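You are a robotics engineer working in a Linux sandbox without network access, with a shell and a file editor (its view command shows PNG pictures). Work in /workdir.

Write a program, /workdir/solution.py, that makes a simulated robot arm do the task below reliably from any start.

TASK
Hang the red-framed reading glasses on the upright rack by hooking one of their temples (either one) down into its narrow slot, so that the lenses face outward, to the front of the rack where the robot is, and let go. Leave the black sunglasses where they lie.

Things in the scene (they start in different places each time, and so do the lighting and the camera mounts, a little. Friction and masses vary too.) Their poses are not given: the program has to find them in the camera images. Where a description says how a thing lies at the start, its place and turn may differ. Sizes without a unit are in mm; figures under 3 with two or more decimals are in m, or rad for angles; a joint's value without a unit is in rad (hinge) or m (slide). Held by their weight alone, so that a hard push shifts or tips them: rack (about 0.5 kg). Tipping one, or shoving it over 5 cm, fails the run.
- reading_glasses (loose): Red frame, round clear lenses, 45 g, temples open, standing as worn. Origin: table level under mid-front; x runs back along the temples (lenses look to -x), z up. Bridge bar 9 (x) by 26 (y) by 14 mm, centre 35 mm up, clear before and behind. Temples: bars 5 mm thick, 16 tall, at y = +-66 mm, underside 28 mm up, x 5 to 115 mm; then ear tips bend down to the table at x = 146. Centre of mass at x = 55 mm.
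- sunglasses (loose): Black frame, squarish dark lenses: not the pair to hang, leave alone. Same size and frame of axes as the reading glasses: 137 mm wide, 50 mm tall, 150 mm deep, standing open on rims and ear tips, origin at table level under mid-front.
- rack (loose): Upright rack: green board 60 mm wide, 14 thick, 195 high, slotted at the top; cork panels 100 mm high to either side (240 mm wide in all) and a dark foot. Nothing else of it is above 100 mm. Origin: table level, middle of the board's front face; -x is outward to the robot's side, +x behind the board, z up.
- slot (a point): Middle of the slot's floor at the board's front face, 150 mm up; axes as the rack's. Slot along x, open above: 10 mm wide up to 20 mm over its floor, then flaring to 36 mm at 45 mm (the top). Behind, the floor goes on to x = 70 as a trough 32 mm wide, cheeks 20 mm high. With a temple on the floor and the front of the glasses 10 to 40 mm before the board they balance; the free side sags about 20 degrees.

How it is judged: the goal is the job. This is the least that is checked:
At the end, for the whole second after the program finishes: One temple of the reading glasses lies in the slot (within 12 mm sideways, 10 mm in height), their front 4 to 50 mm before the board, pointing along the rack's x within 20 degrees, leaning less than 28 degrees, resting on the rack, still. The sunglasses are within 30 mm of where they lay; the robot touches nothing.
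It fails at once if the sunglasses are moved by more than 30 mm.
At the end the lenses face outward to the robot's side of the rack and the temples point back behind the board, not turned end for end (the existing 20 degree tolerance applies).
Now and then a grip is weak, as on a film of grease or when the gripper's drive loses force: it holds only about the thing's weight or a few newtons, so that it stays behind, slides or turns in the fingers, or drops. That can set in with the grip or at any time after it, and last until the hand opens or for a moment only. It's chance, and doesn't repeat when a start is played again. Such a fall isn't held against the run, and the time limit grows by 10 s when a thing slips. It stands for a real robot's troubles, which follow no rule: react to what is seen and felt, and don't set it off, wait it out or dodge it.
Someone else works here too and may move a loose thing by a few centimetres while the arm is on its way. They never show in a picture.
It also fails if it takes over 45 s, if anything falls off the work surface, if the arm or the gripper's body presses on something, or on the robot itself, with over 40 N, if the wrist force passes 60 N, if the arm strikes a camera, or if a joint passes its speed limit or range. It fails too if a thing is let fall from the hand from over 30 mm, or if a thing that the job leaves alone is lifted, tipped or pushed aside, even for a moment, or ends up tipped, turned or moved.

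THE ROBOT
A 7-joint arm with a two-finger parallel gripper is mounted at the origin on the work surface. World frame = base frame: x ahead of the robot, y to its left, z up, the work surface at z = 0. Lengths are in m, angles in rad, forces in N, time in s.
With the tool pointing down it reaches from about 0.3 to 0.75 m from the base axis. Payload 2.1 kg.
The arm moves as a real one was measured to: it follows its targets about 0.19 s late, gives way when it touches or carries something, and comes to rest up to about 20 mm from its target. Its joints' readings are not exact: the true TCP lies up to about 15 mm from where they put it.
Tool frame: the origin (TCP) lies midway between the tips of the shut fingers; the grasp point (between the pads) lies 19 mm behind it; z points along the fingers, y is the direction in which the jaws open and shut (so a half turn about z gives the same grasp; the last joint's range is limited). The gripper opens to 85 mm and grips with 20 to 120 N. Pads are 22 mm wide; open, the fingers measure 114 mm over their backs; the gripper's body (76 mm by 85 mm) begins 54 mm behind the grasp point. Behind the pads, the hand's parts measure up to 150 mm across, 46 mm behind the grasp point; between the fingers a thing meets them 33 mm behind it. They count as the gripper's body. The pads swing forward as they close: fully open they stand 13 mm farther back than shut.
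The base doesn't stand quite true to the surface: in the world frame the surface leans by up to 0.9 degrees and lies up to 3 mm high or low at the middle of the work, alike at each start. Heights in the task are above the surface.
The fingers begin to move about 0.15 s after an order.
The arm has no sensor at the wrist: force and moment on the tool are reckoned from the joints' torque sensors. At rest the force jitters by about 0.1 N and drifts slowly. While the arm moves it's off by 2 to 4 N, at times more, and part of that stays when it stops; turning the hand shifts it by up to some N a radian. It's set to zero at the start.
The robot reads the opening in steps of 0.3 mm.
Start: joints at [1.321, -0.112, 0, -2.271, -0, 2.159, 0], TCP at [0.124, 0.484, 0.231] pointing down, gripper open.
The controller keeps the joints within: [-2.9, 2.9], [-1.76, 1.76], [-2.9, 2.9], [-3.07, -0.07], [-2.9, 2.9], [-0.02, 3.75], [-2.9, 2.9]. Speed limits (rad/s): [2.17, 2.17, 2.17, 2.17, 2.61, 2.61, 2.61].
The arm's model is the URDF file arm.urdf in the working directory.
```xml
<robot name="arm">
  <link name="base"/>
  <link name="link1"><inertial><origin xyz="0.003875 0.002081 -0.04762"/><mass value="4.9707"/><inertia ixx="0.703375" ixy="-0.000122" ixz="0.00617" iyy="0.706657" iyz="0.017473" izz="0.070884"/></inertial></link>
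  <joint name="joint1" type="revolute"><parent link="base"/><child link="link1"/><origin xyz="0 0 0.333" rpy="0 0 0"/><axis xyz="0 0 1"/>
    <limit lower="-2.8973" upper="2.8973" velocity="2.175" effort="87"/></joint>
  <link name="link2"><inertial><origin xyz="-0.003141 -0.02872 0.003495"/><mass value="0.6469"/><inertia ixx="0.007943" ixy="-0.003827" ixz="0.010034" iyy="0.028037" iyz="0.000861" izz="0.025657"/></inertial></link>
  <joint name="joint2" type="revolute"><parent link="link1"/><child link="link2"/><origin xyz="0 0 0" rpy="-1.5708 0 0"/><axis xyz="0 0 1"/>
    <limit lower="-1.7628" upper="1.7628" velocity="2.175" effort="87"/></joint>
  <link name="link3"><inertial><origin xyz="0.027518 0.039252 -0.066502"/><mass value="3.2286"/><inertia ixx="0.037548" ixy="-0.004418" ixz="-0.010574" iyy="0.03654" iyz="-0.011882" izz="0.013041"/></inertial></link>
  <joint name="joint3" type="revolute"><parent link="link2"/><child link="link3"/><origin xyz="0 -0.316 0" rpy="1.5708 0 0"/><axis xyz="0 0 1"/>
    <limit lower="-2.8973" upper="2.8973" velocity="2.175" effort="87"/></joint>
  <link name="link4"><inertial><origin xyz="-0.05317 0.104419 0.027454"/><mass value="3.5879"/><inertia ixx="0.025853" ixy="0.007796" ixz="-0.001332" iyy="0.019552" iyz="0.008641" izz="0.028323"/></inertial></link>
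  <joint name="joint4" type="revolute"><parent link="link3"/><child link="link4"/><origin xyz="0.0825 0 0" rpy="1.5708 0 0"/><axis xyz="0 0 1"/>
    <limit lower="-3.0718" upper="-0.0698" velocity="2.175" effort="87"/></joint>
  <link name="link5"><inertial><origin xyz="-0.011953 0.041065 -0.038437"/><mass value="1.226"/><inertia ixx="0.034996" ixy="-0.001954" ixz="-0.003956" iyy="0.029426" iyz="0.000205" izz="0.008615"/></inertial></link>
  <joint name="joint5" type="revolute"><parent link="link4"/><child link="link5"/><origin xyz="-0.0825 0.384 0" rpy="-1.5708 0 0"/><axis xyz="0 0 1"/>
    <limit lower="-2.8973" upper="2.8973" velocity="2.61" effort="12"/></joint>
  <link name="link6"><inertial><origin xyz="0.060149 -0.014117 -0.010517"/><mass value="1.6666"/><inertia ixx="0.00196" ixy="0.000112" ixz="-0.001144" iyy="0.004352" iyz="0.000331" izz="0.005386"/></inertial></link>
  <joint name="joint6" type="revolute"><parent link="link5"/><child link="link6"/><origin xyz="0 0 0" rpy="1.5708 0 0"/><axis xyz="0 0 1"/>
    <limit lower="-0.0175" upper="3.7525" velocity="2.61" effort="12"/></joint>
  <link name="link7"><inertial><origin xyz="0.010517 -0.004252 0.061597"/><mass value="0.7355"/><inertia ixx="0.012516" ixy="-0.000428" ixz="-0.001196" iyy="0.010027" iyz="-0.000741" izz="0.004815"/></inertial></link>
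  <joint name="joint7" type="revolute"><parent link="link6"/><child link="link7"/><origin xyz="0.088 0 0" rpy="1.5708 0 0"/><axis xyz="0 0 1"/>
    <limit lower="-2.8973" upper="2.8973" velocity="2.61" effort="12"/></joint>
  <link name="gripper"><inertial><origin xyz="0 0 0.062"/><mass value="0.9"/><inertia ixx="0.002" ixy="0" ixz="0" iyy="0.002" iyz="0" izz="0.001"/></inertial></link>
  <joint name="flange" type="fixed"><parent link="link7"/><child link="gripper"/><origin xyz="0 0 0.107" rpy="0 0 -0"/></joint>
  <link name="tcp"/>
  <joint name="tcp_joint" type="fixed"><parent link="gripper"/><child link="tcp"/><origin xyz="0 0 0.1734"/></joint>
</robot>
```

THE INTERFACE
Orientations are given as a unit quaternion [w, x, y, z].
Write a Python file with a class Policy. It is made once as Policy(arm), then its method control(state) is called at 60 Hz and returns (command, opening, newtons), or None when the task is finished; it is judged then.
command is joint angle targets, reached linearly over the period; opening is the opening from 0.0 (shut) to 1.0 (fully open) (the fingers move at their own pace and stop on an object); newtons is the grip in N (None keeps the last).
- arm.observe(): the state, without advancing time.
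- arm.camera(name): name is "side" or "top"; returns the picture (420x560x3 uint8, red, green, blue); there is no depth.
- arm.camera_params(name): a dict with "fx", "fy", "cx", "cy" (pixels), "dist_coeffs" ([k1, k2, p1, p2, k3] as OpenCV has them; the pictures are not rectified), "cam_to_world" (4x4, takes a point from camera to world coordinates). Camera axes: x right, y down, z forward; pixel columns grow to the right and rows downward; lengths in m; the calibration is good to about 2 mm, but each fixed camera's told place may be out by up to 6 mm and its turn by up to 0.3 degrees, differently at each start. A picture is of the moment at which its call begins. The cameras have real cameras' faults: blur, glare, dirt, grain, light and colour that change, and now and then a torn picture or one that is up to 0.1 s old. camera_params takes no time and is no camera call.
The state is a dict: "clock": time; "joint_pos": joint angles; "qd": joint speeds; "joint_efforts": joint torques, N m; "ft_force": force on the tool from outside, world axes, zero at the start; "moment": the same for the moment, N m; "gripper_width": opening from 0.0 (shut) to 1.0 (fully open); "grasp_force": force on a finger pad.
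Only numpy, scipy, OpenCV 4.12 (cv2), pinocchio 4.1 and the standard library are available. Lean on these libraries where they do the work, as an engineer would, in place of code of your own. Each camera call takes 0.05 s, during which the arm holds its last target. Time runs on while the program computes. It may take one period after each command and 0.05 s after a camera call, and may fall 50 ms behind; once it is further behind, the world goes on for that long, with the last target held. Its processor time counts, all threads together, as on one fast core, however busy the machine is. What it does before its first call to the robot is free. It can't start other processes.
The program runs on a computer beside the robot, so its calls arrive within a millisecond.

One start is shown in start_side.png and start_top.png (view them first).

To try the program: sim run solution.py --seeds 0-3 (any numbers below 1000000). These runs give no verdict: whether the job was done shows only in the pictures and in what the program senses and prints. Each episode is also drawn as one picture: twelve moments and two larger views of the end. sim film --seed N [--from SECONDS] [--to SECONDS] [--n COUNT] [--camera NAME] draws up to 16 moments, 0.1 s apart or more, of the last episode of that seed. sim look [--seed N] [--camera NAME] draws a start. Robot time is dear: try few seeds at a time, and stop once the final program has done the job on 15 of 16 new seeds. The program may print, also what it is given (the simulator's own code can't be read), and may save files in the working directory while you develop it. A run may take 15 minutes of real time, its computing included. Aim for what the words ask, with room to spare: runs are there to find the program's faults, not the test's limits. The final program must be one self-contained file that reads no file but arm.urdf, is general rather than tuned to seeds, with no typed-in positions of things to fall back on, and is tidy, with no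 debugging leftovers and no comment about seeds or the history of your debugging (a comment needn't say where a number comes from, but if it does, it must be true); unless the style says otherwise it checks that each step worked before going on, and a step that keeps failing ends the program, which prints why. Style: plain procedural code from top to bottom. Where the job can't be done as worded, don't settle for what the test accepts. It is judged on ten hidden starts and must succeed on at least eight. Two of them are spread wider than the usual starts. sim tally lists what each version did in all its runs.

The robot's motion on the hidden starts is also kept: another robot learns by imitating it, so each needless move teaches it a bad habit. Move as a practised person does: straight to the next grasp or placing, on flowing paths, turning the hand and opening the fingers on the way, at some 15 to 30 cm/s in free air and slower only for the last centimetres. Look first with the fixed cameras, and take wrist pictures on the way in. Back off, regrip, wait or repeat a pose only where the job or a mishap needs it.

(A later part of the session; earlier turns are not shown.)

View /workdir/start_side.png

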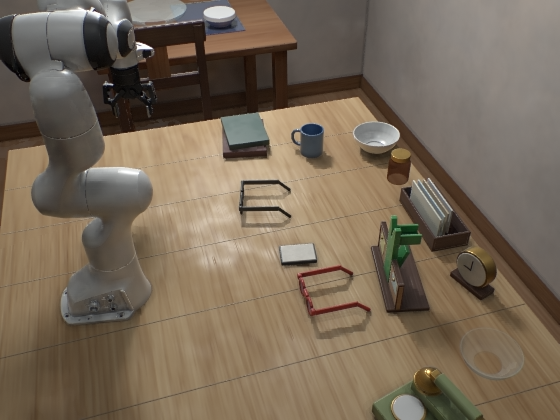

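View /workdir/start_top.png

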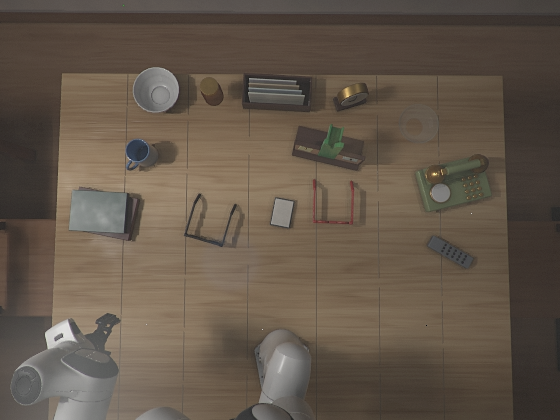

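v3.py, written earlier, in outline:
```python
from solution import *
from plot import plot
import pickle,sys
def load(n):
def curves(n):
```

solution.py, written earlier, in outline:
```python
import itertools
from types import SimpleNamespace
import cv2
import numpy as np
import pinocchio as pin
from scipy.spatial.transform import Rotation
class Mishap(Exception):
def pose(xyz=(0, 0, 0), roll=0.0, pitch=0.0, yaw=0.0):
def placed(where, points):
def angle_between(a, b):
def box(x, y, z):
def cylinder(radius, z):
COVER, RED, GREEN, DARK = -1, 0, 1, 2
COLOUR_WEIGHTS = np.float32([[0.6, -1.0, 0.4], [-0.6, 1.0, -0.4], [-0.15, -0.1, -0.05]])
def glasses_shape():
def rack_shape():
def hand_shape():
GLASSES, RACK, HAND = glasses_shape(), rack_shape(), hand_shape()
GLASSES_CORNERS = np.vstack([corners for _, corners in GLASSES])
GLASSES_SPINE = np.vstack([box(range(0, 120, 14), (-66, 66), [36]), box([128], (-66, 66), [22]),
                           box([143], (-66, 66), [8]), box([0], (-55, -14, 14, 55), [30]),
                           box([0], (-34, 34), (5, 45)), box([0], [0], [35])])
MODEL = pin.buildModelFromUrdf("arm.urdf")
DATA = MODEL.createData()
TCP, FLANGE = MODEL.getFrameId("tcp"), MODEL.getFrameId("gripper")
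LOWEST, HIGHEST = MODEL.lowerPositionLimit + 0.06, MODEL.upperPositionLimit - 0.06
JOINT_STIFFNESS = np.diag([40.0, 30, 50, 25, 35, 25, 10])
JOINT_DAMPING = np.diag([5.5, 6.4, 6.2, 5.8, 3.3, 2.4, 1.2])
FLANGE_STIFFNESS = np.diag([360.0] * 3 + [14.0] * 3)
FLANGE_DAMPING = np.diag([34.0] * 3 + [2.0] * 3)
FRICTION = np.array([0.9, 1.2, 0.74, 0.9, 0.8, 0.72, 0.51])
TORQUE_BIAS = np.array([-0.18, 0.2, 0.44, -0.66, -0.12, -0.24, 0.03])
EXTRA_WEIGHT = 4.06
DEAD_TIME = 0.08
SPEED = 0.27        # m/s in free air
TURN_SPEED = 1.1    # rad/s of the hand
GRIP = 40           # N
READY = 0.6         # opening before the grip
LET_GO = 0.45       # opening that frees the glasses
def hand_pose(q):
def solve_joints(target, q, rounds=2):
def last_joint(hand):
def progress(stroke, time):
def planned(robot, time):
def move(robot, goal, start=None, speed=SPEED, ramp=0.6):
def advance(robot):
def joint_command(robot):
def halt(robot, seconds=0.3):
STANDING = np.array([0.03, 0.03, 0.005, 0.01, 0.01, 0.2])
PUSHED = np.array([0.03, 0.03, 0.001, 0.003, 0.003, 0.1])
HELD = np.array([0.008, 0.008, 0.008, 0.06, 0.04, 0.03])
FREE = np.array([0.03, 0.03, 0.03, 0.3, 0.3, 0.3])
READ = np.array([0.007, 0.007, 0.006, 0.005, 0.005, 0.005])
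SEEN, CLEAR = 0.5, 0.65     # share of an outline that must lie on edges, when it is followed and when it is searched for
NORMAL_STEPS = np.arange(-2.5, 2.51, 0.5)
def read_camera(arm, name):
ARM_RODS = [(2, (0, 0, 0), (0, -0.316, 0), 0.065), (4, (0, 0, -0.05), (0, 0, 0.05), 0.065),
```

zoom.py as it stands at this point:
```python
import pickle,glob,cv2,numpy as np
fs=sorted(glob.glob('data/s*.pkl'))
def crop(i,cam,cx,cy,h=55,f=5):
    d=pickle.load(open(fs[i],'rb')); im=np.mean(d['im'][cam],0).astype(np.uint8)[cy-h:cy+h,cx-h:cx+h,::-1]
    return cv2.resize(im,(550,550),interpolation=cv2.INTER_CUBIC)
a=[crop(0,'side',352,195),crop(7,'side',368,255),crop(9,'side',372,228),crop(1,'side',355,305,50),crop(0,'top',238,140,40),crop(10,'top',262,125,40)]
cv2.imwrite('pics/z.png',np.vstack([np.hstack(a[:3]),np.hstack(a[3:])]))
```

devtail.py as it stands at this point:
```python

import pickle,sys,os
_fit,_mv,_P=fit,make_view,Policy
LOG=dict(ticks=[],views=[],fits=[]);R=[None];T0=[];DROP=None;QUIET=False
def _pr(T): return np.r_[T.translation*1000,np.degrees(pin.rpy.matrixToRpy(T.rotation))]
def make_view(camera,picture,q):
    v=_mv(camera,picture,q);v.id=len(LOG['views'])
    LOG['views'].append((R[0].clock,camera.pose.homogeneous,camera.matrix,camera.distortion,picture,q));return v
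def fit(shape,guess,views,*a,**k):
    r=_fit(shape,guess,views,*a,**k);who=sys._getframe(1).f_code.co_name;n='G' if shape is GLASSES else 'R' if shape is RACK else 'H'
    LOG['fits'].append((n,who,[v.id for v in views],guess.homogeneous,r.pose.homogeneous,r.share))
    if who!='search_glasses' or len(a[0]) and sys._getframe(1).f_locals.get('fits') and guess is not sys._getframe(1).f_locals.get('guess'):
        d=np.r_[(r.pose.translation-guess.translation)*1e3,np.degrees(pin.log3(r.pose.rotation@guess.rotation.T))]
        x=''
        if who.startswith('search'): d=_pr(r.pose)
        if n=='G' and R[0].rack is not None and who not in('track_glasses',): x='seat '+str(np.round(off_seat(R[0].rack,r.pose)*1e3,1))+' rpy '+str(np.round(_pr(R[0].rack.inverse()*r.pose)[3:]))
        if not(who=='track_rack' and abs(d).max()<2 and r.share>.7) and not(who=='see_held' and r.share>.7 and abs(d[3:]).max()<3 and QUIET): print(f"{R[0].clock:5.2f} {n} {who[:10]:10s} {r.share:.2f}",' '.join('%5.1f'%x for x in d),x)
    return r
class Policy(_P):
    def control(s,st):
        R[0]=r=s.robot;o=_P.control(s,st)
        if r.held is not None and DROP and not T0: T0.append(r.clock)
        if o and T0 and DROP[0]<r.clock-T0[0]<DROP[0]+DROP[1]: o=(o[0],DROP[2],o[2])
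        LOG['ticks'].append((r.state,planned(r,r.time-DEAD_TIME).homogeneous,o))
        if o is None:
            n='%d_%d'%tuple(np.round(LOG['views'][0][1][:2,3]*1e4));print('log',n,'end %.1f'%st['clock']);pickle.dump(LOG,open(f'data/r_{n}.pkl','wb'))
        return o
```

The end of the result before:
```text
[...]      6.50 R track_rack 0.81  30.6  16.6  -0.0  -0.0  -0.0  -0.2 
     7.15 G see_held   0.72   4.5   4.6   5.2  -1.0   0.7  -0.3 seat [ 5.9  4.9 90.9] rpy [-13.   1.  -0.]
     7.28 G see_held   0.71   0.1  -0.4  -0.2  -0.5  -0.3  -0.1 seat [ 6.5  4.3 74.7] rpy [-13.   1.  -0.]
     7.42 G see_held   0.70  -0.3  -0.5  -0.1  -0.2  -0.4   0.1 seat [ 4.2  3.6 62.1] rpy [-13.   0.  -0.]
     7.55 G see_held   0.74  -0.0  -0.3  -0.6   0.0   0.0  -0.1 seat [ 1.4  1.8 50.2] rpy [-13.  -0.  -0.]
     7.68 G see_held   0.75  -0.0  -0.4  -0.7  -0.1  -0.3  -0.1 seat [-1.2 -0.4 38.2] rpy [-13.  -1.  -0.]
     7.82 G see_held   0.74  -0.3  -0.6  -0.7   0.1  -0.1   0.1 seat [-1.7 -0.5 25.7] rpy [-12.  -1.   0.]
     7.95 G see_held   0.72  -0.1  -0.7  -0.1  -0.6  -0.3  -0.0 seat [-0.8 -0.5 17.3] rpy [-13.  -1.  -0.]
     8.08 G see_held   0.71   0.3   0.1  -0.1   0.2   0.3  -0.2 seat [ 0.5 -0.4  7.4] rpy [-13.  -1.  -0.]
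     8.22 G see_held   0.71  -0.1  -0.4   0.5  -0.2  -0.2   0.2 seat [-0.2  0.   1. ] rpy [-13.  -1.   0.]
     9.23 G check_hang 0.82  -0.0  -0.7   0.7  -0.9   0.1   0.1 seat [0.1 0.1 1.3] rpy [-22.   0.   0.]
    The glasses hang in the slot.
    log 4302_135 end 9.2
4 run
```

```bash
cd /workdir; cat > h2.py <<'E'
from v3 import *
import solution,glob
np.set_printoptions(precision=1,suppress=True,linewidth=200)
def shp(r=37.,fy=(26,38),fx=8.,k0=(29,-42),k1=(57,-52),k2=(66,-95),k3=(32,-106),kx=12.,ox=12.,k4=(10,-85),cov=(20,42,-75),top=-170.):
    parts=[(DARK,cylinder(r,(top,-95))),(COVER,cylinder(44,(-260,top-2))),(COVER,box((-cov[0],cov[0]),(-cov[1],cov[1]),(-115,cov[2])))]
    for s in(-1,1):
        parts.append((DARK,box((-fx,fx),(s*fy[0],s*fy[1]),(-42,-4))))
        parts.append((DARK,np.vstack([box((-w,w),[s*y],[z]) for (y,z),w in ((k0,kx),(k1,ox),(k2,ox),(k3,kx),(k4,kx))])))
    solution.HAND=parts;return parts
S=[]
for f in glob.glob('data/r_*'):
    L=load(f[7:-4]);h=[x for x in L['fits'] if x[0]=='H'][0];S.append([L['V'](h[2][0]),None])
def score(shape):
    t=0
    for v,T in S:
        p,n,c=outline(shape,T,v);e=edge_strength(v,project(v,placed(T,p))[0][:,None],n,c)[:,0];t+=np.mean(np.sign(e)*np.sqrt(abs(e)))
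    return t/len(S)
P=dict(r=37.,fy=(26,38),fx=8.,k0=(29,-42),k1=(57,-52),k2=(66,-95),k3=(32,-106),kx=12.,ox=12.,k4=(10,-85))
for rnd in range(4):
    F=[fit(shp(**P),s[0].hand,s[:1],READ,IN_AIR) for s in S]
    for s,f in zip(S,F): s[1]=f.pose
    print(np.int32([f.share*100 for f in F]));D=np.array([(s[1].translation-s[0].hand.translation)*1e3 for s in S]);print(D.mean(0),D.std(0))
    if rnd==3:break
    for key in P:
        for i in range(np.size(P[key])):
            def w(dv):
                Q=dict(P); a=np.array(P[key],float).ravel(); a[i]+=dv; Q[key]=tuple(a) if len(a)>1 else a[0]; return Q
            ds=[-4,-2,0,2,4] if rnd<1 else [-1,0,1]
            sc=[score(shp(**w(x))) for x in ds]; P=w(ds[int(np.argmax(sc))])
    print({a:np.round(b,1).tolist() for a,b in P.items()},max(sc))
ims=[]
for (v,T),f in zip(S,F):
    p,n,c=outline(solution.HAND,T,v);px=project(v,placed(T,p))[0];o,tr=find_edges(v,px,n,c);ctr=px.mean(0);fz=4.5;M=np.float32([[fz,0,200-fz*ctr[0]],[0,fz,200-fz*ctr[1]]])
    im=cv2.warpAffine(cv2.cvtColor(np.uint8(np.clip(-v.planes[2]*3.3,0,255)),cv2.COLOR_GRAY2BGR),M,(400,400),flags=cv2.INTER_CUBIC)
    for q,ok in zip(px,(tr>.4)&(abs(o)<1)): cv2.circle(im,tuple(np.int32(q*fz+M[:,2])),2,(0,255,0) if ok else (0,0,255),-1)
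    ims.append(im)
cv2.imwrite('pics/z.png',np.vstack([np.hstack(ims[i:i+4]) for i in(0,4,8,12)]))
E
OMP_NUM_THREADS=1 python3 h2.py
drop(){ sed "s/DROP=None;QUIET=False/DROP=$1;QUIET=True/" dev.py > drop.py; sim run drop.py --seeds $2 | cut -c1-220; }
drop "(0.0,0.6,0.16)" 20; drop "(1.1,0.3,0.14)" 21
```

View /workdir/pics/z.png

```text
[63 75 69 48 61 55 60 69 68 79 71 73 67 82 75 78]
[-6.3  2.4  0.6] [3.1 2.3 2.4]
{'r': 37.0, 'fy': [24.0, 38.0], 'fx': 6.0, 'k0': [29.0, -42.0], 'k1': [57.0, -52.0], 'k2': [66.0, -91.0], 'k3': [28.0, -102.0], 'kx': 10.0, 'ox': 10.0, 'k4': [8.0, -87.0]} 2.8629491
[65 60 77 44 65 56 64 75 63 76 68 75 68 76 71 70]
[-6.2  1.4  0.5] [3.1 2.4 1.8]
{'r': 36.0, 'fy': [25.0, 38.0], 'fx': 5.0, 'k0': [30.0, -41.0], 'k1': [57.0, -52.0], 'k2': [66.0, -90.0], 'k3': [27.0, -102.0], 'kx': 10.0, 'ox': 10.0, 'k4': [9.0, -87.0]} 2.9365218
[62 78 71 44 65 57 59 73 72 81 77 69 75 75 77 68]
[-6.3  1.6  0.4] [3.2 2.4 1.7]
{'r': 36.0, 'fy': [25.0, 38.0], 'fx': 5.0, 'k0': [29.0, -41.0], 'k1': [57.0, -51.0], 'k2': [66.0, -90.0], 'k3': [27.0, -102.0], 'kx': 10.0, 'ox': 9.0, 'k4': [10.0, -87.0]} 2.9645753
[69 77 71 45 65 58 56 78 75 80 78 70 72 75 77 67]
[-6.4  1.4  0.6] [3.2 2.2 1.7]
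seed 20: ran (16.33 s, 0.1 s of it while the program computed)
  peaks (forces smoothed over 0.04 s; joint_speed as a share of its limit): {'wrist_N': 3.23, 'joint_speed': 0.35}; upsets: ['rack was moved 26 mm at 2.2 s']
  printed:
     0.07 R search_rac 0.97 574.6  14.3   0.6  -0.4  -0.3  -5.3 
     0.07 G search_gla 0.98 423.6 -382.0   4.7  -0.4   0.3   1.1 
     3.18 G track_glas 0.98   0.0  -0.1   0.0   0.0  -0.0   0.1 
     4.13 G track_glas 0.90   0.0   0.1   0.1   0.0   0.0  -0.1 
     4.13 H reach      0.64  -0.7   1.1   0.4   0.0   0.1  -0.0 
     5.95 G see_held   0.33 -19.0  15.6  -6.1   1.5  -1.7  -0.4 seat [-102.2 -457.8  -57. ] rpy [ 1. -1.  6.]
     6.08 G see_held   0.27 -20.5  20.1  -9.1   4.0  -1.3  -1.1 seat [-102.8 -444.3  -32.9] rpy [ 4. -1.  5.]
    At 6.1 s the glasses have moved in the fingers.
     7.27 R track_rack 0.91 -20.7  15.5   0.2  -0.0  -0.0  -0.2 
     7.27 G find_again 0.95  -0.9   0.4  -0.4  -0.1  -0.1  -0.2 seat [ -58.7 -485.8 -121.3] rpy [-0.  1.  6.]
     7.27 G find_again 0.16   5.0  -3.2  -5.9   0.2   3.6  -2.7 seat [ 6.6 -3.7 -7.4] rpy [-21.   4.  -3.]
     7.27 G search_gla 0.94 423.0 -381.4   3.8  -0.5   0.1   0.8 seat [ -58.7 -485.7 -121.9] rpy [0. 0. 6.]
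     8.58 G track_glas 0.88  -0.3  -0.2   0.1   0.0   0.0   0.1 
     8.58 H reach      0.63  -0.8   1.2   0.1   0.0   0.1  -0.0 
    14.97 G check_hang 0.86  -1.4   0.2  -1.9  -1.3   0.5  -0.5 seat [-1.4  1.3 -0.9] rpy [-22.   0.  -0.]
    The glasses hang in the slot.
    log 4420_477 end 15.0
seed 20 drawn, picture: /workdir/pics/film_36_20.png
1 run
seed 21: ran (8.42 s, 0.4 s of it while the program computed)
  peaks (forces smoothed over 0.04 s; joint_speed as a share of its limit): {'wrist_N': 2.21, 'joint_speed': 0.31}
  printed:
     0.07 R search_rac 0.91 562.8 -39.9  -0.6  -0.1  -0.4  14.1 
     0.07 G search_gla 0.97 489.1 292.1  -1.5  -0.5   0.4 -18.8 
     1.48 G track_glas 0.97  -0.0  -0.1  -0.0  -0.0   0.0   0.1 
     2.42 G track_glas 0.93  -0.2   0.1   0.0  -0.0   0.0   0.1 
     2.42 H reach      0.72  -6.4   1.2  -1.1   0.1   0.2  -0.0 
     5.17 G see_held   0.06  -2.1  -5.2   4.8   1.5   0.6  -0.1 seat [ -3.7  68.9 120.9] rpy [-7.  0. -9.]
     5.31 G see_held   0.16  18.7 -20.5 -19.5  -2.3  -0.1   1.9 seat [ 14.9  23.1 100. ] rpy [-12.   0.  -4.]
    At 5.3 s the glasses have moved in the fingers.
     6.51 G find_again 0.56   2.0 -49.5  -3.6  -0.3   0.4  12.7 seat [   0.6  220.3 -125.5] rpy [ -1.   1. -20.]
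     6.51 G find_again 0.22   3.5   4.5 -10.3  -1.0   0.3   3.0 seat [ 7.4  5.8 -9.8] rpy [-22.   1.   3.]
     6.51 G search_gla 0.53 491.1 244.2  -6.6  -0.9   1.0  -5.6 seat [   1.7  221.8 -127.1] rpy [ -1.   1. -20.]
     6.51 G search_gla 0.96 495.3 266.7  48.8 179.4   3.2  -5.2 seat [  52.   367.4 -146.3] rpy [179.   4. -19.]
    Giving up: the glasses lie so that their bridge can't be gripped from above.
    log 4413_469 end 7.1
seed 21 drawn, picture: /workdir/pics/film_37_21.png
1 run
```

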